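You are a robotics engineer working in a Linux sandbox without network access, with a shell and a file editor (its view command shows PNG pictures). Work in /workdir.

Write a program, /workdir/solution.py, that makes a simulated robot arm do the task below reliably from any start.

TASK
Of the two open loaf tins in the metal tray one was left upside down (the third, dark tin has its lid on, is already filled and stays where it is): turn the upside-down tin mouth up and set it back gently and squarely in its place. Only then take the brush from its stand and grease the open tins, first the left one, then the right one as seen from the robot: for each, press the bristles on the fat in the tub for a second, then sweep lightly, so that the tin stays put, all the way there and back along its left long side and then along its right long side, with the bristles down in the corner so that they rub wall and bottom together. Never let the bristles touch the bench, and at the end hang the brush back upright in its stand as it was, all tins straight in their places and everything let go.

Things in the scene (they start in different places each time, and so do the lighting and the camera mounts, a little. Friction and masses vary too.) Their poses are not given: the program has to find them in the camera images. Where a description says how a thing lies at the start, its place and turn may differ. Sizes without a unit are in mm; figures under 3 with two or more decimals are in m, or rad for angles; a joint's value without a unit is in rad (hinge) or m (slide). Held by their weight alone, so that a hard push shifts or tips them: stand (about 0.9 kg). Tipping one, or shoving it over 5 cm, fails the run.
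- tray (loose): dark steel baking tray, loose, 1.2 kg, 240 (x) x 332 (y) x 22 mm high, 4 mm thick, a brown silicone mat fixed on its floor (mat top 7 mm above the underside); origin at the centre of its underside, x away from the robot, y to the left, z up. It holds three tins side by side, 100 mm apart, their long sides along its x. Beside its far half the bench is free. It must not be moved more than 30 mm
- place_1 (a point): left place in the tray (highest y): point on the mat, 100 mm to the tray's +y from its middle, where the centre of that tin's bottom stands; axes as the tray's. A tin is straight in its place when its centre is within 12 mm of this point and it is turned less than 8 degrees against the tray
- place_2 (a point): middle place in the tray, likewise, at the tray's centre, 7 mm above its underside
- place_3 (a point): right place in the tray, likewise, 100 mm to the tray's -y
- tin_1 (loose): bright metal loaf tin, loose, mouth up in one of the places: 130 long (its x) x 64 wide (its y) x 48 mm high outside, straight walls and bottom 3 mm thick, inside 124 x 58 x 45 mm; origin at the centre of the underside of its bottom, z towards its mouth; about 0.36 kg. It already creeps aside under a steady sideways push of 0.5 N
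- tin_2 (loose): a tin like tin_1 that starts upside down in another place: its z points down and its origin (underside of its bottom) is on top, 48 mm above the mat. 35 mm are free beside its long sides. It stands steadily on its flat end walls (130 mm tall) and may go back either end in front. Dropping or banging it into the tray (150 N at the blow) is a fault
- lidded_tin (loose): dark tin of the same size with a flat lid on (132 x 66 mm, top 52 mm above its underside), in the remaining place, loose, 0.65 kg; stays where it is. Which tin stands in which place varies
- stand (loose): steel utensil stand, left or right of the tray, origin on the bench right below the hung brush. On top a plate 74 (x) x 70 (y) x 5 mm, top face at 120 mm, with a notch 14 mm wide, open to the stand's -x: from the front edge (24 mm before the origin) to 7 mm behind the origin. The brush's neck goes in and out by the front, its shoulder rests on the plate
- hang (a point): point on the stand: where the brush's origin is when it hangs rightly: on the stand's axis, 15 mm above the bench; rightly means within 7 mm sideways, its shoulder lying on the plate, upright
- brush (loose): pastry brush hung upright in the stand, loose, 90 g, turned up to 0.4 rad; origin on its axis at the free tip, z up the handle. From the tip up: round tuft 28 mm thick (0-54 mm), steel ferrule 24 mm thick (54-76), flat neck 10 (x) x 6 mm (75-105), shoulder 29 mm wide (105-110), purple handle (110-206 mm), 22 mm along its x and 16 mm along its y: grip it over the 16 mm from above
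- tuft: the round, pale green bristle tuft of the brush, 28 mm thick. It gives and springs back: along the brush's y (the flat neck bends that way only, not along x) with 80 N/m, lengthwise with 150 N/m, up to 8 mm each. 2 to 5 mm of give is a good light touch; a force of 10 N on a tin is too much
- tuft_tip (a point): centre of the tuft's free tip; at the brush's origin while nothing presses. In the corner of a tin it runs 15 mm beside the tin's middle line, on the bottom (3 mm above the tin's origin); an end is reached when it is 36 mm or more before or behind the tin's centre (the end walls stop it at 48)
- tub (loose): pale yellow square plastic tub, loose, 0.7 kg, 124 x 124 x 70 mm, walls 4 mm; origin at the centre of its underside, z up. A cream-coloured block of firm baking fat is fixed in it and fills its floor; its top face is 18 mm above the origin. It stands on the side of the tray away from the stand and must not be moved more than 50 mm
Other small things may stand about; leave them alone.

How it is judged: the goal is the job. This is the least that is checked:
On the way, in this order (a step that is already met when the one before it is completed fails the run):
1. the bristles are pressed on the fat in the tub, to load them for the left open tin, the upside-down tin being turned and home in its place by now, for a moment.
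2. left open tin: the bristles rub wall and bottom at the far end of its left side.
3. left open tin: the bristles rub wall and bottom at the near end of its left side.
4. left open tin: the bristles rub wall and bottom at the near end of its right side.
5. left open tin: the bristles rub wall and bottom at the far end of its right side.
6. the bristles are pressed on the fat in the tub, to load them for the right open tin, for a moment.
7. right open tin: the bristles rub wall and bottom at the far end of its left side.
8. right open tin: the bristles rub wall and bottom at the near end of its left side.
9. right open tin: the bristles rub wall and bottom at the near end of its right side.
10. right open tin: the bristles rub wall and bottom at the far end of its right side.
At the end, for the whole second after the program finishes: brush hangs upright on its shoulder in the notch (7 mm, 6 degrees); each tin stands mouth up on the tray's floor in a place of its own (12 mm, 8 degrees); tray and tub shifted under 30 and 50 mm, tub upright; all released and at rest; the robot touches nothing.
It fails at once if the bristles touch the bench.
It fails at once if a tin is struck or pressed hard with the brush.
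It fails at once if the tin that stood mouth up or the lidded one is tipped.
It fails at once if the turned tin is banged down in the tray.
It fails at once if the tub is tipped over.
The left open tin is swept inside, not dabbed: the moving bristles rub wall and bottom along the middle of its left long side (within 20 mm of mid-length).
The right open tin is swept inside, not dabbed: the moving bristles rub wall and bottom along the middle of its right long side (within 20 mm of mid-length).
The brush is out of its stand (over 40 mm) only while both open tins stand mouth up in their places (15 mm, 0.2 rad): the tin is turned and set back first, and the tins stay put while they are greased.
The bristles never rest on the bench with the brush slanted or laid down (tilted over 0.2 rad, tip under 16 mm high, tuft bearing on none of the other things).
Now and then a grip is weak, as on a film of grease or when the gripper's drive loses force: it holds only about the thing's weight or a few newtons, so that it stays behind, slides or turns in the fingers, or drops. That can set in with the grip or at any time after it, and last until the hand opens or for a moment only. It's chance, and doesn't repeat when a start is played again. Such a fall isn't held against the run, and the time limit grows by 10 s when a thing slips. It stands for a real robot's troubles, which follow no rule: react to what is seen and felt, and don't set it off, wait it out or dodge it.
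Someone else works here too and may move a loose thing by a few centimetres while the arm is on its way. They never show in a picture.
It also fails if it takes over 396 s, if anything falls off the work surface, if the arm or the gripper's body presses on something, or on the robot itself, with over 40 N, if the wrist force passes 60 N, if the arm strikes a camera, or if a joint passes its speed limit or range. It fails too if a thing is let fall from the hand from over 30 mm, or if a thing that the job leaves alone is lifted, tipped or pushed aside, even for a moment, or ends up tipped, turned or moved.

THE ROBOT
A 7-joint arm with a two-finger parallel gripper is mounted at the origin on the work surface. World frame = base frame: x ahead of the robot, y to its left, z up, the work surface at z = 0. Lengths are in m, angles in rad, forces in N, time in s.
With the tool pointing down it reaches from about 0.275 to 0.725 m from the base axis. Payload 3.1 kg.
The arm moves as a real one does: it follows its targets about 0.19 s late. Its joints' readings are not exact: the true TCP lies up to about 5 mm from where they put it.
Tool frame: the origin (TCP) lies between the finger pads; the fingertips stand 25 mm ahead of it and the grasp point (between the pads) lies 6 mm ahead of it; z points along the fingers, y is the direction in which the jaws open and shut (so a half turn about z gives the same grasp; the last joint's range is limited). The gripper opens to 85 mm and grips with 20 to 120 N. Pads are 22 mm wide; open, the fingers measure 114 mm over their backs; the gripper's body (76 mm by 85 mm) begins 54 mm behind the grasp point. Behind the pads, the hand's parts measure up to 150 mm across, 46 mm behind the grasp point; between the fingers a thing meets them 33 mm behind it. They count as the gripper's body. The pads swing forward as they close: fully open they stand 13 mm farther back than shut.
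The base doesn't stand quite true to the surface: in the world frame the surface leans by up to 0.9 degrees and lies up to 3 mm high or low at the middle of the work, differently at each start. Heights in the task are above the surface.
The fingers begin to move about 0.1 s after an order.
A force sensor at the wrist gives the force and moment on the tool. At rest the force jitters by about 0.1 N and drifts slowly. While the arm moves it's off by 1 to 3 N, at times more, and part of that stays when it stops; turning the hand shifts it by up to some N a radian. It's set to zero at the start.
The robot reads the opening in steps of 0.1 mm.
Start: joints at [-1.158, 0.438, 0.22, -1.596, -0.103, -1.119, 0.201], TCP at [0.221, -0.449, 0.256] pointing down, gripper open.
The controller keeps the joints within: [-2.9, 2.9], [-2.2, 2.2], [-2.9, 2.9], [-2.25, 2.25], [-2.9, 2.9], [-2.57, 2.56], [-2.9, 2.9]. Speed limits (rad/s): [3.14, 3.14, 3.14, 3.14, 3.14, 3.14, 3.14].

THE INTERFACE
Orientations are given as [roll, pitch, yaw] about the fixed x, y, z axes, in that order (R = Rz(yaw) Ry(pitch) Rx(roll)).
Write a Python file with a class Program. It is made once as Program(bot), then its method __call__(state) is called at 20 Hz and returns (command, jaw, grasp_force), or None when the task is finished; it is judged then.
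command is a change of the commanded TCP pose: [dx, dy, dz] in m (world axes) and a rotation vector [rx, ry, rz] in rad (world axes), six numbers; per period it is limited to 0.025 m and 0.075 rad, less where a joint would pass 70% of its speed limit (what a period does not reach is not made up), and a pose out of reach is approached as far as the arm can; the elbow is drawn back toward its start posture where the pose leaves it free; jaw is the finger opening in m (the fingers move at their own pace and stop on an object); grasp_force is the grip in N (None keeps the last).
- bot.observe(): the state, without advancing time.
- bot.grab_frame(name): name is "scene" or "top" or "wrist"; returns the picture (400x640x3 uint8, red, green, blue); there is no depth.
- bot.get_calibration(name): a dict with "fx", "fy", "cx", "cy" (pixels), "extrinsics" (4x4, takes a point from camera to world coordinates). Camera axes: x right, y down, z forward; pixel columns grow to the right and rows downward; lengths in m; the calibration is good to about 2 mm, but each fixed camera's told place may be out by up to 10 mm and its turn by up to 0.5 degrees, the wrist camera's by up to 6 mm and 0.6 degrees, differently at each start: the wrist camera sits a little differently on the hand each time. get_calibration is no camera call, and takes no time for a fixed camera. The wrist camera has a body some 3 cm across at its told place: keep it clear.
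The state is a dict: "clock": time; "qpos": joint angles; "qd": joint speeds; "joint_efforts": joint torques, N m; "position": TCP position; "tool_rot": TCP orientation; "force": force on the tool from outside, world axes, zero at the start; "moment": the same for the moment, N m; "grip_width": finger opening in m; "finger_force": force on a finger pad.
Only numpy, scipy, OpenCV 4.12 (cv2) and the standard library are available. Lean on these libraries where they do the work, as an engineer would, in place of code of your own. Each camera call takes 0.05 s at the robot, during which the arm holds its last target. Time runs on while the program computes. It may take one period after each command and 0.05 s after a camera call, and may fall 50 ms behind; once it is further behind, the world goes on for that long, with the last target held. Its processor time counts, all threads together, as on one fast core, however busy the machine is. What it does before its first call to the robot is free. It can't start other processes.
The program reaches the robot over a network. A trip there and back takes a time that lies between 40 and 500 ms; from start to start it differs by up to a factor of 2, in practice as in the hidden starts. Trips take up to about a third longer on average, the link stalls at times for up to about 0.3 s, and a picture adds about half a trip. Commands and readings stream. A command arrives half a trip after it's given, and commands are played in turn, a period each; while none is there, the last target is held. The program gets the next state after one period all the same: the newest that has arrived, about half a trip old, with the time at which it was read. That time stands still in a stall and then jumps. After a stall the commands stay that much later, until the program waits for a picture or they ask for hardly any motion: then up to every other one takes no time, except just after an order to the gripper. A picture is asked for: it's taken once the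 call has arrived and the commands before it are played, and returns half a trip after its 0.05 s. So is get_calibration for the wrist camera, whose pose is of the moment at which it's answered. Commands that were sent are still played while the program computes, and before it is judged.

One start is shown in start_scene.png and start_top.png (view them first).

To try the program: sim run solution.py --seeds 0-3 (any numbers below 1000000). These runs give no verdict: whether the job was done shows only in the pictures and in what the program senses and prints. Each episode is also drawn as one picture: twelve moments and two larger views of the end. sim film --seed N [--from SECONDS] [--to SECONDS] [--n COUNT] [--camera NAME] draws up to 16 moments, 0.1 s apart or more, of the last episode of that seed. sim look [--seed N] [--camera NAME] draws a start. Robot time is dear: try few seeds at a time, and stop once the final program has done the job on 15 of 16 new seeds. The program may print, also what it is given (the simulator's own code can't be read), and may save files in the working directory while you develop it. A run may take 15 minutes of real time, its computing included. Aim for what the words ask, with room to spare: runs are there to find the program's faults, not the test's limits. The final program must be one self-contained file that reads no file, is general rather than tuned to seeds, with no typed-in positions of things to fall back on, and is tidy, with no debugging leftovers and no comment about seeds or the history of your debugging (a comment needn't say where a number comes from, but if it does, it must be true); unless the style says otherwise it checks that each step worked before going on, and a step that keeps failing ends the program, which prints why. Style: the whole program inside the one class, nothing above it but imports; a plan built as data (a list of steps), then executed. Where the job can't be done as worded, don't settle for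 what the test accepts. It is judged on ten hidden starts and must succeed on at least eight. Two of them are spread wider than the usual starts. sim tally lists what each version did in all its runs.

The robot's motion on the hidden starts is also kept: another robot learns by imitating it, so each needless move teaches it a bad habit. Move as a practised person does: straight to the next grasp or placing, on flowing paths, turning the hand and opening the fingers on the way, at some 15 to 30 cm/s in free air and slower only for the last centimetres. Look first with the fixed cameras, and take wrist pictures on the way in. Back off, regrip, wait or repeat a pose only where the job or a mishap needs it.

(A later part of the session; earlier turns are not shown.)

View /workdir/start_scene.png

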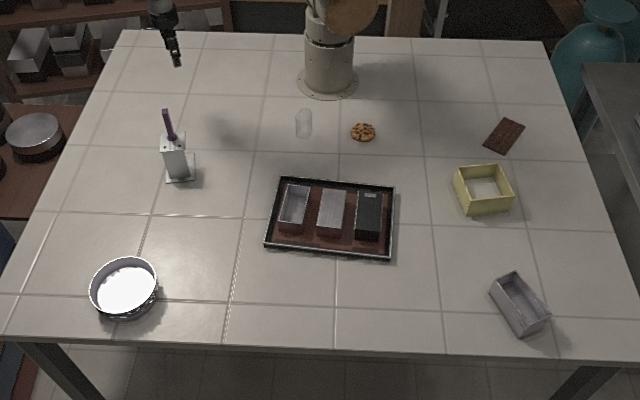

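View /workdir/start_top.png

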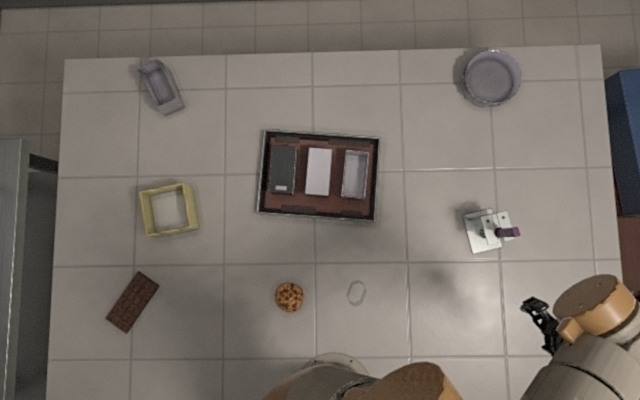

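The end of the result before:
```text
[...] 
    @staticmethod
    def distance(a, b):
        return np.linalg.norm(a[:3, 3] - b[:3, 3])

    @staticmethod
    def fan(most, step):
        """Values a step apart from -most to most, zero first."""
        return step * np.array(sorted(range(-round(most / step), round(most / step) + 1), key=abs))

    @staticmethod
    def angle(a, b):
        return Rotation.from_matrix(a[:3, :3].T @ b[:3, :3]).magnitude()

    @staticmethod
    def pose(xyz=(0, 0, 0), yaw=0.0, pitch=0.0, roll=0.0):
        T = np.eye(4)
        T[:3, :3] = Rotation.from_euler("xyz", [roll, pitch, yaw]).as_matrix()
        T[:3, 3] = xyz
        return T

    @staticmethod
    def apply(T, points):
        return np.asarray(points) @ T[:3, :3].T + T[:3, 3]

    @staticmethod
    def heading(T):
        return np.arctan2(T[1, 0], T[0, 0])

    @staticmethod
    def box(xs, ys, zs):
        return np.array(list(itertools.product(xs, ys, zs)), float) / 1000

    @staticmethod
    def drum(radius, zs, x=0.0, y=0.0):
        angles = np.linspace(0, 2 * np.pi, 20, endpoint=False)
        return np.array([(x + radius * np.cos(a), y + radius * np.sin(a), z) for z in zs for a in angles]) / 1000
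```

```bash
cd /workdir && wc -l solution.py && cat solution.py | head -700
```

```bash
cd /workdir && time sim run solution.py --seeds 100-103 2>&1 | tail -120
```

```text
1394 solution.py
import itertools
from collections import Counter
from types import SimpleNamespace as Bag

import cv2
import numpy as np
from scipy.optimize import linprog
from scipy.spatial.transform import Rotation


class Program:
    """Turns the upside-down loaf tin over, greases both open tins and hangs the brush back.

    Poses are 4x4 matrices in metres; the shapes given to box() and drum() are in millimetres.
    A tin's frame lies at the middle of its box, with z towards the mouth; tins are numbered by their places.
    Steps are generators that yield one command per period. Things are located by fitting the outlines of their
    known shapes to the pictures: roughly with the top camera, then exactly with the wrist camera on the way in.
    """

    class Setback(Exception):
        """A step did not work; the remedy is the steps to do before trying it again."""

        def __init__(self, reason, remedy=()):
            super().__init__(reason)
            self.remedy = list(remedy)

    class Slip(Setback):
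        """The held thing has moved in the fingers, or the grip has gone slack."""

    PLAN = [
        ("survey",),
        ("turn_tin",),
        ("take_brush",),
        ("load_brush",),
        ("grease", "left"),
        ("load_brush",),
        ("grease", "right"),
        ("hang_brush",),
        ("check_brush",),
        ("check_tins",),
    ]
    # What to do before a step is tried again when the held thing has slipped in it.
    REGRIP = [("catch_brush",), ("hang_brush",), ("take_brush",)]
    AFTER_SLIP = {
        "turn_tin": [("catch_tin",)],
        "take_brush": REGRIP[:1],
        "load_brush": REGRIP,
        "grease": REGRIP + [("load_brush",)],
        "hang_brush": REGRIP[:1],
    }
    TRIES = 5
    PERIOD = 0.05

    # The arm: the offset before each joint and before the TCP, the joint axes and ranges, and how fast
    # the controller draws each joint back towards the start posture.
    LINKS = np.array([(0, 0, 0), (0, 0, 366), (0, 119.4, 0), (0, 0, 416.6), (0, -99.4, 0), (0, 0, 326.8), (0, -74, 0),
                      (0, 0, 335.2)]) / 1000
    AXES = np.array([(0, 0, 1), (0, 1, 0), (0, 0, 1), (0, -1, 0), (0, 0, 1), (0, -1, 0), (0, 0, 1)], float)
    RANGES = np.array([2.9, 2.2, 2.9, 2.25, 2.9, 2.56, 2.9])
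    ELBOW_PULL = 0.5 * np.array([0, 1, 1, 1, 1, 1, 0])
    # The comfortable distances from the shoulder to the wrist.
    NEAREST, FARTHEST = 0.37, 0.705
    # Balls that enclose the fingers, the hand and the camera: x, y, z, radius in the tool frame.
    HAND = np.array([(0, 47, 8, 9), (0, -47, 8, 9), (0, 48, -15, 10), (0, -48, -15, 10), (0, 53, -45, 19),
                     (0, -53, -45, 19), (0, 0, -90, 48), (0, 0, -150, 52), (0, 0, -210, 55), (0, 0, -270, 60),
                     (0, 0, -335, 80), (73, 9, -118, 32)]) / 1000
    DOWN = np.diag([1.0, -1.0, -1.0, 1.0])
    # The middle of the bench area within reach, about which the top camera searches.
    AHEAD = np.array([(1, 0, 0, 0.5), (0, 1, 0, 0), (0, 0, 1, 0), (0, 0, 0, 1)])

    # The gripper: its widest opening, the gripping force, and the states of a grip.
    OPEN, FORCE = 0.085, 65.0
    FIRM, SLACK, EMPTY = range(3)

    # Speeds of the TCP, and how far it may travel on between a touch and the news of it.
    FAST, NEAR, SWEEP = 0.27, 0.10, 0.045
    TOUCH = 0.002

    # A tin's half sizes, the top of the mat, and the places across the tray.
    TIN = np.array([0.065, 0.032, 0.024])
    MAT = 0.007
    PLACES = (0.1, 0.0, -0.1)
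    CARRY_HEIGHT = 0.18
    # Where the brush is gripped, and how far its tuft is to give against wall and bottom.
    GRIP_HEIGHT = 0.181
    SIDE_GIVE, TIP_GIVE = 0.0032, 0.0042

    # Weights of red, green and blue that make a thing stand out.
    GREY = (1 / 3, 1 / 3, 1 / 3)
    BLUE = (-0.4, 0.4, 1.0)
    PURPLE = (0.3, -1.8, 1.5)
    DARK_PURPLE = (0.0, -2.1, 1.2)
    GREEN = (-2.5, 3.0, -0.8)
    YELLOW = (0.0, 1.5, -1.5)

    def __init__(self, bot):
        self.bot = bot
        self.state = None
        self.script = self.execute()
        self.jaw = self.OPEN
        self.held = None  # "tin", "brush" or None
        self.rested = False  # the arm has stood still for a picture since it last moved
        self.exit = []  # waypoints out of the last place of work, flown as the start of the next path
        self.moving = None  # the tin being handled
        self.confirmed = set()  # tins that the wrist camera has checked since they were last moved
        self.in_doubt = []  # steps to repeat if the brush turns out to have slipped
        self.cube = self.box(*[(-1000, 1000)] * 3)
        self.tray_rim = [(self.box((-117, 117), (-163, 163), (22,)), self.BLUE, -1)]
        self.tin_top = [(self.box((-65, 65), (-32, 32), (24,)), self.BLUE, 1)]
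        self.tin_mouth = [(self.box((-62, 62), (-29, 29), (24,)), self.GREY, 0)]
        self.tin_body = self.box((-65, 65), (-32, 32), (-24, 24))
        self.lidded_body = self.box((-66, 66), (-33, 33), (-24, 28))
        self.tub_rim = [(self.box((-63.3, 63.3), (-63.3, 63.3), (70,)), self.YELLOW, 1),
                        (self.box((-54, 54), (-54, 54), (70,)), self.YELLOW, -0.5)]
        self.screws = [(self.drum(4.1, (120.5,), 35.5, y), self.GREY, -1) for y in (20, -20)]
        self.plate = [(self.box((-24, 50), (-35, 35), (120,)), self.GREY, 0)]
        self.handle = self.box((-10.6, 10.6), (-7.6, 7.6), (110, 205.6))
        self.collar = self.drum(14.5, (105, 110))
        self.ferrule = self.drum(12, (54, 76))
        self.tuft = self.drum(14, (0, 54))

    def __call__(self, state):
        self.state = state
        command = next(self.script, None)
        return None if command is None else (command, self.jaw, self.FORCE)

    def execute(self):
        """Work through the plan; after a setback its remedy comes first, and then the step again."""
        todo, failures = list(self.PLAN), Counter()
        while todo:
            name, *arguments = step = todo[0]
            try:
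                yield from getattr(self, name)(*arguments) or ()
                todo.pop(0)
            except self.Setback as setback:
                self.say(f"setback in {name}: {setback}")
                failures[step] += 1
                if failures[step] == self.TRIES:
                    self.say(f"stopped: {name} keeps failing")
                    return
                slipped = isinstance(setback, self.Slip) and not setback.remedy
                todo[:0] = self.AFTER_SLIP.get(name, []) if slipped else setback.remedy
        self.say("done")

    def require(self, condition, reason, remedy=()):
        if not condition:
            raise self.Setback(reason, remedy)

    def say(self, text):
        print(f"{self.state['clock']:5.1f} s  {text}")

    # ---------------------------------------------------------------- steps

    def survey(self):
        """Find everything with the top camera, and calibrate the wrist camera on the fingers."""
        self.target = self.coordinates(self.tool())
        self.target[3:5] = 0
        self.posture, self.aside = self.state["qpos"].copy(), self.matrix(self.target)
        picture = self.bot.grab_frame("top")
        self.white = np.median(picture[100:300, 100:540].reshape(-1, 3), axis=0).astype(np.float32)
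        top = self.bench = self.top_view(picture)
        self.calibrate_wrist()
        self.tray = self.spot_tray(top, self.AHEAD, (0.28, 0.35), 0.6, least_score=0.35)
        self.sort_tins(top)
        self.tub, score = self.search(top, self.tub_rim, self.AHEAD, (0.35, 0.62), 0.78, 0.13, 0.005)
        self.require(score > 0.15, "the tub is not in sight")
        self.stand, self.first_tray = self.spot_stand(top), self.tray

    def turn_tin(self):
        """Bring the open tins home mouth up; an upside-down one is stood on its end on the way."""
        for k in self.tins:
            for _ in range(4):
                if not self.is_home(self.tins[k], self.place(k)):
                    self.moving = k
                    self.confirmed.discard(k)
                    grip, goal = yield from self.pick_tin(k)
                    yield from self.put_tin(k, grip, goal)
            self.require(self.is_home(self.tins[k], self.place(k)), "the tin does not come home", [("find_tin", k)])

    def pick_tin(self, k):
        """Grip tin k; returns the hand's pose in the tin's frame, and where the tin is to go."""
        grip, goal = self.choose_move(k)
        self.jaw = self.OPEN
        yield from self.travel(self.route(self.last_pose(), self.look_pose(self.tins[k], self.tins[k] @ grip)))
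        expected, tray = self.tins[k], self.tray
        self.see_tin((yield from self.look()), k)
        goal = self.tray @ np.linalg.inv(tray) @ goal
        if self.distance(expected, self.tins[k]) > 0.025:
            planned, (grip, goal) = grip, self.choose_move(k)
            self.require(self.angle(planned, grip) < 0.6, "the tin has been moved")
        hand = self.tins[k] @ grip
        yield from self.travel([(self.raised(hand, 0.04), self.FAST), (hand, self.NEAR)])
        give = 0.003 if self.is_level(self.tins[k]) else 0.008
        yield from self.close("tin", 2 * np.abs(grip[:3, 1]) @ self.TIN, give, [("find_tin", k)])
        self.tin_in_hand = np.linalg.inv(self.tool()) @ self.tins[k]
        self.tin_in_hand[1, 3] = 0
        return grip, goal

    def put_tin(self, k, grip, goal):
        """Carry the tin over its goal, see that it still sits as it was gripped, and set it down."""
        yield from self.travel(self.carry_route(self.last_pose(), goal @ grip))
        view = yield from self.look()
        if self.see_held_tin(view, k) > 0.06:
            raise self.Slip("the tin has turned in the fingers")
        yield from self.set_down(k, self.seen_goal(view, k, goal), 0.004)

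    def catch_tin(self):
        """After a slip: put the tin down the nearest way, or look for it if it has left the hand."""
        k, goal = self.moving, None
        for attempt in range(3 if self.held else 0):
            view = yield from self.look()
            turn = self.see_held_tin(view, k)
            lowest = self.apply(self.tins[k], self.tin_body)[:, 2].min() - self.tray[2, 3] - self.MAT
            if turn == np.inf or lowest < (0.004 if self.grip_state() == self.FIRM else 0.03):
                yield from self.lower_tin(k, turn < np.inf)
                yield from self.find_tin(k)
                return
            if attempt == 2 or attempt and turn < 0.06:
                yield from self.set_down(k, self.seen_goal(view, k, goal), 0.004 + 0.03 * min(turn, 0.3))
                return
            grip, goal = self.choose_move(k, np.linalg.inv(self.tin_in_hand))
            yield from self.travel(self.carry_route(self.last_pose(), goal @ grip, lifted=True))

    def lower_tin(self, k, low=False):
        """Let a tin down where it is until it bears, and let go; one that is low goes onto its nearest face."""
        if self.grip_state() != self.EMPTY:
            height, airborne = self.target[2] - self.tray[2, 3], self.resting_force()
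            up = np.abs(self.tins[k][2, :3]).argmax()
            hand = np.linalg.inv(self.tin_in_hand)[up, 3] * np.sign(self.tins[k][2, up]) + self.TIN[up] + self.MAT
            start = hand + 0.006 if low else self.CARRY_HEIGHT
            yield from self.travel([(self.raised(self.last_pose(), min(start - height, 0)), 0.03)], airborne)
            yield from self.feel_down(0.004 if low else min(start, height) - 0.045, airborne, 1.5)
        self.tins[k] = self.pose(self.state["position"] - self.tins[k][:3, 3]) @ self.tins[k]
        yield from self.release(self.OPEN)

    def nudge_tin(self, k):
        """Draw a lying tin that is hemmed in towards the robot with shut fingers, so that its near end stands free."""
        tin, boxes = self.tins[k], self.obstacles(k)
        self.require(self.is_level(tin) and abs(tin[2, 0]) < 0.5, "the tin cannot be slid free")
        outward = self.heading(tin) + np.pi * (tin[0, 0] < 0)
        top = self.pose(tin[:3, 3] + (0, 0, np.abs(tin[2, :3]) @ self.TIN), outward)
        ways = np.arange(0, 0.056, 0.005)
        ends = np.array([self.apply(top, self.box((-65 - 1000 * way,), (-22, 0, 22), (-40,))) for way in ways])
        way = ways[np.cumprod(self.clearance(ends, boxes).min(1) > 0.003).sum() - 1]
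        at = lambda x, z: top @ self.hand_pose((x, 0, z), 0, 0.25) @ self.pose((0, 0, -0.025))
        self.jaw = 0.0
        yield from self.travel(self.route(self.last_pose(), at(0.088, 0.05)))
        yield from self.travel([(at(0.088, -0.015), self.NEAR), (at(0.072 - way, -0.015), 0.03)], self.resting_force())
        self.tins[k] = self.pose(-way * top[:3, 0]) @ tin
        self.exit = [(at(0.08 - way, 0.06), self.NEAR)]

    def find_tin(self, k):
        """Look for a tin where it was last; failing that, where the top camera sees something new."""
        self.moving, self.jaw = k, self.OPEN
        self.exit = self.exit or [(self.raised(self.last_pose(), np.clip(0.2 - self.target[2], 0, 0.07)), 0.18)]
        spot, tried = self.tins[k][:3, 3], []
        for attempt in range(4):
            if attempt:
                yield from self.travel(self.route(self.last_pose(), self.aside))
                yield from self.settle()
                spot = self.new_spot(self.top_view(self.bot.grab_frame("top")), k, tried)
                tried.append(spot)
            yield from self.travel(self.route(self.last_pose(), self.overview_pose(k, spot)))
            if self.see_stray_tin((yield from self.look()), k, spot):
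                self.confirmed.add(k)
                return
        raise self.Setback("the tin is nowhere to be seen")

    def check_tins(self):
        """See from above that both open tins stand mouth up in their places; in doubt, have a closer look."""
        top = self.top_view(self.bot.grab_frame("top"))
        tray = self.spot_tray(top, self.first_tray, (0.08, 0.08), 0.3)
        for k in sorted(self.tins.keys() - self.confirmed):
            home = self.place(k, tray)
            tin, quality = self.spot_tin(top, home, 0.03)
            self.say(f"tin {k + 1} is {1000 * self.distance(tin, home):.1f} mm and "
                     f"{np.degrees(self.angle(tin, home)):.1f} degrees off its place")
            self.require(quality > 0.5 and self.is_home(tin, home) and self.hollowness(top, tin) > 0.019,
                         "a tin does not seem to stand in its place", [("find_tin", k), ("turn_tin",)])

    def take_brush(self):
        """Grip the brush, lift it off its shoulder, and see that it came along."""
        if self.held:
            yield from self.hang_brush()
        lean = self.brush_lean()
        over = self.hand_pose(self.apply(self.stand, (-0.005, 0, 0.28)), 0.0, lean)
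        yield from self.travel(self.route(self.last_pose(), over))
        self.check_tins()
        expected = self.stand
        brush = self.see_hung_brush((yield from self.look()))
        self.require(self.distance(self.stand, expected) < 0.033, "the stand has been moved")
< truncated lines 293-444 >
...f.stretch(hands).max() < self.FARTHEST - 0.01:
                break
        return lean

    def neighbours(self, k):
        """The other tins and the tub, as (pose, half sizes) of boxes."""
        return [(self.place(self.lidded), (0.066, 0.033, 0.028)), (self.raised(self.tub, 0.035), (0.064, 0.064, 0.038)),
                *((tin, self.TIN) for j, tin in self.tins.items() if j != k)]

    def rim_boxes(self):
        return ([(self.tray @ self.pose((x, 0, 0.011)), (0.002, 0.166, 0.011)) for x in (0.118, -0.118)]
                + [(self.tray @ self.pose((0, y, 0.011)), (0.12, 0.002, 0.011)) for y in (0.164, -0.164)])

    def obstacles(self, k):
        return self.neighbours(k) + self.rim_boxes() + self.stand_boxes()

    def stand_boxes(self):
        """The stand and the brush in it, with room for the error of a first sighting."""
        return [(self.stand @ self.pose((0.01, 0, 0.06)), (0.062, 0.062, 0.07)),
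                (self.stand @ self.pose((0, 0, 0.12)), (0.033, 0.033, 0.112))]

    def clearance(self, points, boxes):
        gap = np.full(points.shape[:-1], np.inf)
        for T, half in boxes:
            outside = np.maximum(np.abs((points - T[:3, 3]) @ T[:3, :3]) - half, 0)
            gap = np.minimum(gap, np.sqrt((outside ** 2).sum(-1)))
        return gap

    def strain(self, hands, boxes, leeway=0.0):
        """How awkward hand poses are: infinite where out of reach or in collision."""
        radial = np.arctan2(hands[..., 1, 3], hands[..., 0, 3])
        twist = np.abs((self.hand_yaw(hands) - radial + np.pi) % (2 * np.pi) - np.pi)
        higher = hands.copy()
        higher[..., 2, 3] = np.maximum(higher[..., 2, 3], self.CARRY_HEIGHT)
        stretches = np.array([self.stretch(hands), self.stretch(higher)])
        slack = np.minimum(stretches.min(0) - self.NEAREST, self.FARTHEST - stretches.max(0)) + leeway
        fine = (slack > 0) & (twist < 2.2) & (hands[..., 2, 2] < -0.22) & (np.abs(hands[..., 2, 1]) < 0.6)
        balls = hands[fine][:, None, :3, 3] + self.HAND[:, :3] @ hands[fine][:, :3, :3].transpose(0, 2, 1)
        room = np.minimum(self.clearance(balls, boxes), balls[..., 2] - self.tray[2, 3]) - self.HAND[:, 3]
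        awkward = (np.exp(-slack[fine] / 0.015) + np.exp(-room[:, 6:].min(1) / 0.02)
                   + np.maximum(twist[fine] - 1.6, 0) + 2 * np.maximum(0.7 + hands[fine][:, 2, 2], 0))
        cost = np.full(hands.shape[:-2], np.inf)
        cost[fine] = np.where(room.min(1) > 0, awkward, np.inf)
        return cost

    @staticmethod
    def hand_yaw(hands):
        return np.arctan2(hands[..., 0, 1], -hands[..., 1, 1])

    def effort(self, a, b):
        """Roughly the seconds from hand poses a to hand poses b."""
        turn = np.abs(self.hand_yaw(a) - self.hand_yaw(b))
        return np.linalg.norm(a[..., :3, 3] - b[..., :3, 3], axis=-1) / 0.2 + 0.4 * turn

    def tin_grips(self):
        """Hand poses in a tin's frame: across two opposite walls near an end, slanting in over the edge."""
        grips, slants = [], np.radians(range(15, 46, 6))
        for roll, end, slant, flip in itertools.product(range(4), (0, np.pi), slants, (0, np.pi)):
            point = (-0.041, 0, self.TIN[2 - roll % 2] - 0.015)
            grips.append(self.pose(roll=roll * np.pi / 2) @ self.pose(yaw=end) @ self.hand_pose(point, 0, slant)
                         @ self.pose((0, 0, -0.006), flip))
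        return np.array(grips)

    def standing_poses(self, k, boxes):
        """Free poses of tin k on its end: in its own place, or on bare bench next to the tray."""
        spots = [(x, self.PLACES[k] * 0.95, self.MAT) for x in (-0.066, -0.033, 0, 0.033, 0.066)]
        beside = [(x, y, 0) for x in (-0.06, 0, 0.06) for y in (0.225, -0.225)]
        before = [(-0.175, y, 0) for y in (-0.15, -0.075, 0, 0.075, 0.15)]
        spots += [spot for spot in beside + before if self.is_bare(self.tray @ self.pose(spot))]
        spots = [s for s in spots if self.clearance(self.apply(self.tray, np.add(s, (0, 0, 0.01))), boxes) > 0.047]
        upright = np.array([self.pose((0, 0, self.TIN[0]), yaw, pitch) for pitch in (np.pi / 2, -np.pi / 2)
                            for yaw in np.arange(0, 2 * np.pi, np.pi / 16)])
        return np.concatenate([self.tray @ self.pose(spot) @ upright for spot in spots])

    def is_bare(self, spot):
        """Whether the first top picture shows plain bench at a spot, clear of the robot's foot."""
        patch = cv2.medianBlur(self.flatten(self.bench, spot, (0.04, 0.04), 0.004), 5)
        return spot[0, 3] > 0.36 and np.ptp(patch, axis=(0, 1)).max() < 0.3 * patch.mean()

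    def options(self, k, boxes, held):
        """Ways to bring tin k home, the easiest first: lists of one or two (grip, goal) moves.

        held is the grip after a slip, or None. A tin that has slipped is put down with the least tipping,
        even if that brings it no nearer home.
        """
        tin, every, slipped = self.tins[k], self.tin_grips(), held is not None
        first = held[None] if slipped else every
        take = np.zeros(1) if slipped else self.strain(tin @ first, boxes)
        first, take = first[np.isfinite(take)], take[np.isfinite(take)]
        take = take + 0.5 * self.effort(self.last_pose(), tin @ first)

        def cost(goals):
            ends, tipping = goals[:, None] @ first, 20 * slipped * (goals[:, None, 2, :3] @ tin[2, :3] < 0.5)
            return take + tipping + self.strain(ends, boxes, 0.02 * slipped) + self.effort(tin @ first, ends)

        homes = np.array([self.place(k) @ self.pose(yaw=yaw) for yaw in (0, np.pi)])
        laid = homes @ self.pose(roll=np.pi) if slipped and tin[2, 2] < 0 else homes
        direct = [[(first[g], laid[h])] for h, g in self.cheapest(cost(laid))]
        hanging = slipped and abs(tin[2, 0]) > 0.7
        if not hanging:
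            yield from direct
        lay = self.strain(homes[:, None] @ every, boxes)
        h, second = np.nonzero(np.isfinite(lay))
        stands = self.standing_poses(k, boxes)
        put, retake = stands[:, None] @ first, stands[:, None] @ every[second]
        there = cost(stands)
        back = lay[h, second] + self.strain(retake, boxes) + self.effort(retake, homes[h] @ every[second])
        total = there[:, :, None] + back[:, None] + self.effort(put[:, :, None], retake[:, None])
        yield from ([(first[g], stands[s]), (every[second[j]], homes[h[j]])] for s, g, j in self.cheapest(total))
        if hanging:
            yield from direct
        if slipped:
            yield from ([(first[g], stands[s])] for s, g in self.cheapest(there))

    @staticmethod
    def cheapest(costs, count=30):
        """Indices of finite costs, rising, and ever more thinly sampled so that they differ."""
        order = np.argsort(costs, axis=None)[:np.isfinite(costs).sum()]
        ranks = np.unique(np.geomspace(1, len(order), count).astype(int)) - 1 if len(order) else []
        return [np.unravel_index(order[rank], costs.shape) for rank in ranks]

    def rehearse(self, k, moves, boxes, holding):
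        """Play moves on the arm model; returns the least margin to joint limits and obstacles, in metres."""
        tin, at, q, leaving, margin = self.tins[k], self.target, self.state["qpos"], self.exit, np.inf
        for grip, goal in moves:
            hand, end = tin @ grip, goal @ grip
            way = self.carry_route(hand, end, holding) + [(end, 0.03)]
            if not holding:
                start = leaving[-1][0] if leaving else self.matrix(at)
                way = leaving + self.route(start, self.look_pose(tin, hand)) + [(hand, 0.05)] + way
            points, _, joints, balls = self.pace(at, q, way)
            room = np.minimum(self.clearance(balls[..., :3], boxes), balls[..., 2]) - balls[..., 3]
            elbow_bend = -joints[:, 3].max()
            margin = min(margin, room.min(), 0.1 * (self.RANGES - np.abs(joints)).min(), 0.03 * (elbow_bend - 0.25))
            tin, at, q, leaving, holding = goal, points[-1], joints[-1], [(self.raised(end, 0.06), 0.05)], False
        return margin

    def choose_move(self, k, held=None):
        """The grip on tin k and the pose to bring it to: home if possible, else on its end for a regrasp."""
        boxes, best = self.obstacles(k), (0.0, None)
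        for moves in self.options(k, boxes, held):
            if best[1] and len(moves) != len(best[1]):
                break
            margin = self.rehearse(k, moves, boxes, held is not None)
            if margin > best[0]:
                best = (margin, moves)
            if margin > 0.006:
                break
        remedy = [("nudge_tin" if held is None else "lower_tin", k), ("find_tin", k)]
        self.require(best[1], "there is no clear way to bring the tin home", remedy)
        return best[1][0]

    def look_pose(self, tin, hand):
        """A pose on the way in to a grip from which the wrist camera has the tin in view."""
        standing = abs(tin[2, 0]) > 0.7
        return self.raised(hand @ self.pose((0, 0, -0.035)), 0.055) if standing else self.raised(hand, 0.11)

    def overview_pose(self, k, spot):
        """An easy pose from which the wrist camera has a spot and its surroundings in view."""
        radial = np.arctan2(spot[1], spot[0])
        hands = np.array([self.hand_pose((*spot[:2], 0.03), radial + turn, 0.2 + lean) @ self.pose((-0.02, 0, -back))
                          for back in (0.2, 0.26) for turn in self.fan(0.5, 0.5) for lean in self.fan(0.7, 0.1)])
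        strain = self.strain(hands, self.obstacles(k))
        self.require(np.isfinite(strain.min()), "the tin is out of reach")
        return hands[np.argmax(strain < strain.min() + 0.1)]

    def route(self, start, goal):
        """Waypoints for the empty hand: upright through a big turn, over the brush, and clear of the shoulder."""
        a, b = self.coordinates(start), self.coordinates(goal)
        share = np.linspace(0, 1, 12)[1:-1]
        via = a + share[:, None] * (b - a)
        if abs(a[5] - b[5]) > 1.5 or a[4] * b[4] < -0.2:
            via[:, 2] += 0.02 * np.sin(np.pi * share)
        if abs(a[5] - b[5]) > 1.5:
            via[:, 4] *= 1 - 0.8 * np.sin(np.pi * share) ** 2
        elif abs(b[4]) > abs(a[4]):
            via[:, 4] = a[4] + share ** 2 * (b[4] - a[4])
        via = self.bowed(via, start, goal)
        hump = np.sin(np.pi * share)[:, None, None] ** 0.6 * (0, 0, 1)
        balls = np.array([self.apply(self.matrix(point), self.HAND[:, :3]) for point in via])
        lifts = np.arange(0, 0.15, 0.02)
        room = [(self.clearance(balls + lift * hump, self.stand_boxes()) - self.HAND[:, 3]).min() for lift in lifts]
        via[:, :3] += lifts[np.argmax(np.minimum(room, 0.02))] * hump[:, 0]
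        return [(self.matrix(point), self.FAST) for point in via] + [(goal, self.FAST)]

    def bowed(self, via, start, goal):
        """Evenly spaced points between two poses, bent outwards if the wrist would pass near the shoulder."""
        bow = np.sin(np.pi * np.linspace(0, 1, len(via) + 2)[1:-1])
        least = min(self.NEAREST + 0.05, self.stretch(start), self.stretch(goal))
        short = max(((least - self.stretch(np.array([self.matrix(point) for point in via]))) / bow).max(), 0)
        via[:, :2] *= 1 + 1.2 * short * bow[:, None] / np.linalg.norm(via[:, :2], axis=1, keepdims=True)
        return via

    def carry_route(self, start, end, lifted=False):
        """Waypoints that lift a tin so high that it would clear its neighbours hanging, and turn it over its goal."""
        a, b = self.coordinates(start), self.coordinates(end)
        height = self.CARRY_HEIGHT + self.tray[2, 3]
        a[2], b[2] = max(height, a[2] + 0.01), max(height, b[2] + 0.03)
        a[4] += 0.25 * (b[4] - a[4]) * (start[2, 3] < 0.08)
        lift = [] if lifted else [(self.raised(start, 0.012), 0.06), (self.raised(start, 0.04), 0.16)]
        return lift + [(self.matrix(a), 0.2), (self.matrix(b), 0.2)]

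    def brush_route(self, brush):
        """Waypoints that bring the held brush to a pose, rising first if it is down in something."""
        height = (self.last_pose() @ self.brush)[2, 3] - self.tray[2, 3]
        if height < 0.08:
            self.exit = self.exit + [(self.raised(self.last_pose(), 0.1 - height), self.NEAR)]
        start, goal = self.last_pose(), self.brush_hand(brush)
        via = self.bowed(np.linspace(self.coordinates(start), self.coordinates(goal), 6)[1:-1], start, goal)
        return [(self.matrix(point), self.FAST) for point in via] + [(goal, self.FAST)]

    def last_pose(self):
        """Where the hand will be once it has left the last place of work."""
        return self.exit[-1][0] if self.exit else self.matrix(self.target)

    # ---------------------------------------------------------------- motion

    def tool(self):
        return self.pose(self.state["position"], *self.state["tool_rot"][::-1])

    def coordinates(self, hand):
        """x, y, z, roll, pitch, yaw of a hand pose, counted from pointing down."""
        return np.r_[hand[:3, 3], Rotation.from_matrix((hand @ self.DOWN)[:3, :3]).as_euler("xyz")]

    def matrix(self, coordinates):
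        return self.pose(coordinates[:3], *coordinates[:2:-1]) @ self.DOWN

    def arm(self, q):
        """The TCP's pose, the Jacobian and the joints' places at joint angles q."""
        R, p, places, axes = np.eye(3), np.zeros(3), np.zeros((7, 3)), np.zeros((7, 3))
        for i in range(7):
            places[i] = p = p + R @ self.LINKS[i]
            axes[i] = R @ self.AXES[i]
            R = R @ cv2.Rodrigues(self.AXES[i] * q[i])[0]
        p = p + R @ self.LINKS[7]
        return p, R * (-1, -1, 1), np.vstack([np.cross(axes, p - places).T, axes.T]), places

    def follow(self, q, position, rotation, seconds):
        """The joint angles with which the controller reaches a nearby pose, and the joints' places."""
        pull = self.ELBOW_PULL * min(seconds, 1.0) * (self.posture - q)
        for _ in range(2):
            p, R, J, places = self.arm(q)
            error = np.r_[position - p, cv2.Rodrigues(rotation @ R.T)[0].ravel()]
            q = q + pull + J.T @ np.linalg.solve(J @ J.T + 1e-5 * np.eye(6), error - J @ pull)
            pull = 0 * pull
        return q, places

    def pace(self, start, q, waypoints):
        """Timed coordinates along waypoints, with the joint angles and the balls that enclose arm and hand."""
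        points, times, joints, balls = [start], [0.0], [], []
        hand = self.matrix(start)
        q, _ = self.follow(q, hand[:3, 3], hand[:3, :3], 0)
        for hand, speed in waypoints:
            a, b = points[-1], self.coordinates(hand)
            length, turn = np.linalg.norm(b[:3] - a[:3]), np.linalg.norm(b[3:] - a[3:])
            count = int(max(length / 0.05, turn / 0.2)) + 1
            seconds = max(length / speed, turn / 1.25, abs(b[4] - a[4]) / 0.85, 1e-4) / count
            leg = np.linspace(a, b, count + 1)[1:]
```

```text
seed 100: ran (96.72 s, 3.57 s of it while the program computed)
  peaks (forces smoothed over 0.04 s; joint_speed as a share of its limit): {'wrist_N': 18.49, 'joint_speed': 0.5}
  printed:
     33.3 s  tin 1 is 3.7 mm and 0.1 degrees off its place
     33.3 s  tin 2 is 2.8 mm and 0.9 degrees off its place
     46.3 s  the bristles press on the fat with 0.8 N
     51.5 s  left tin: the tuft gives 1.6 mm at the wall and 3.9 mm at the bottom, with 0.5 N
     58.2 s  left tin: the tuft gives 2.8 mm at the wall and 4.7 mm at the bottom, with 0.9 N
     69.0 s  the bristles press on the fat with 1.0 N
     74.3 s  right tin: the tuft gives 0.9 mm at the wall and 3.9 mm at the bottom, with 1.1 N
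     81.1 s  right tin: the tuft gives 1.5 mm at the wall and 4.7 mm at the bottom, with 1.2 N
     94.4 s  the brush hangs 0.8 mm off its place
     94.4 s  tin 1 is 3.3 mm and 0.3 degrees off its place
     94.4 s  tin 2 is 2.6 mm and 1.3 degrees off its place
     94.4 s  done
seed 101: ran (121.97 s, 8.5 s of it while the program computed)
  peaks (forces smoothed over 0.04 s; joint_speed as a share of its limit): {'wrist_N': 17.98, 'joint_speed': 0.54}
  printed:
      8.6 s  setback in turn_tin: the grip gives way
      9.7 s  setback in catch_tin: the grip gives way
     20.2 s  setback in turn_tin: the grip gives way
     56.6 s  tin 2 is 3.0 mm and 0.8 degrees off its place
     56.6 s  tin 3 is 1.6 mm and 0.8 degrees off its place
     69.9 s  the bristles press on the fat with 1.2 N
     75.5 s  left tin: the tuft gives 1.7 mm at the wall and 3.4 mm at the bottom, with 0.1 N
     82.7 s  left tin: the tuft gives 2.5 mm at the wall and 3.3 mm at the bottom, with 0.3 N
     94.0 s  the bristles press on the fat with 0.8 N
     99.2 s  right tin: the tuft gives 1.9 mm at the wall and 3.6 mm at the bottom, with 0.2 N
    106.3 s  right tin: the tuft gives 2.2 mm at the wall and 3.5 mm at the bottom, with 0.2 N
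    119.5 s  the brush hangs 1.1 mm off its place
    119.5 s  tin 2 is 3.0 mm and 0.8 degrees off its place
    119.5 s  tin 3 is 1.6 mm and 0.8 degrees off its place
    119.5 s  done
seed 102: ran (99.07 s, 3.65 s of it while the program computed)
  peaks (forces smoothed over 0.04 s; joint_speed as a share of its limit): {'wrist_N': 23.89, 'joint_speed': 0.53}
  printed:
     32.6 s  tin 2 is 5.2 mm and 0.0 degrees off its place
     32.6 s  tin 3 is 0.6 mm and 0.5 degrees off its place
     46.4 s  the bristles press on the fat with 1.2 N
     52.3 s  left tin: the tuft gives 3.4 mm at the wall and 4.4 mm at the bottom, with 1.6 N
     59.2 s  left tin: the tuft gives 2.2 mm at the wall and 4.4 mm at the bottom, with 1.3 N
     70.5 s  the bristles press on the fat with 1.0 N
     76.0 s  right tin: the tuft gives 3.5 mm at the wall and 4.3 mm at the bottom, with 1.0 N
     82.9 s  right tin: the tuft gives 2.7 mm at the wall and 4.3 mm at the bottom, with 0.8 N
     96.6 s  the brush hangs 1.5 mm off its place
     96.6 s  tin 2 is 5.2 mm and 0.1 degrees off its place
     96.6 s  tin 3 is 0.6 mm and 0.5 degrees off its place
     96.6 s  done
seed 103: ran (95.02 s, 4.3 s of it while the program computed)
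  peaks (forces smoothed over 0.04 s; joint_speed as a share of its limit): {'wrist_N': 10.77, 'joint_speed': 0.56}
  printed:
     25.2 s  setback in turn_tin: the tin has turned in the fingers
     33.1 s  tin 1 is 3.3 mm and 0.3 degrees off its place
     33.1 s  tin 2 is 3.3 mm and 0.1 degrees off its place
     45.9 s  the bristles press on the fat with 0.9 N
     50.8 s  left tin: the tuft gives 1.9 mm at the wall and 2.9 mm at the bottom, with 0.7 N
     57.5 s  left tin: the tuft gives 2.8 mm at the wall and 4.0 mm at the bottom, with 0.4 N
     68.2 s  the bristles press on the fat with 0.9 N
     73.5 s  right tin: the tuft gives 0.5 mm at the wall and 2.8 mm at the bottom, with 0.6 N
     80.2 s  right tin: the tuft gives 2.9 mm at the wall and 4.0 mm at the bottom, with 0.8 N
     92.8 s  the brush hangs 0.4 mm off its place
     92.8 s  tin 1 is 3.6 mm and 0.4 degrees off its place
     92.8 s  tin 2 is 3.4 mm and 0.1 degrees off its place
     92.8 s  done
seed 100 drawn, picture: /workdir/pics/film_79_100.png
seed 101 drawn, picture: /workdir/pics/film_79_101.png
seed 102 drawn, picture: /workdir/pics/film_79_102.png
seed 103 drawn, picture: /workdir/pics/film_79_103.png
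4 run

real	1m54.899s
user	0m0.032s
sys	0m0.007s
```

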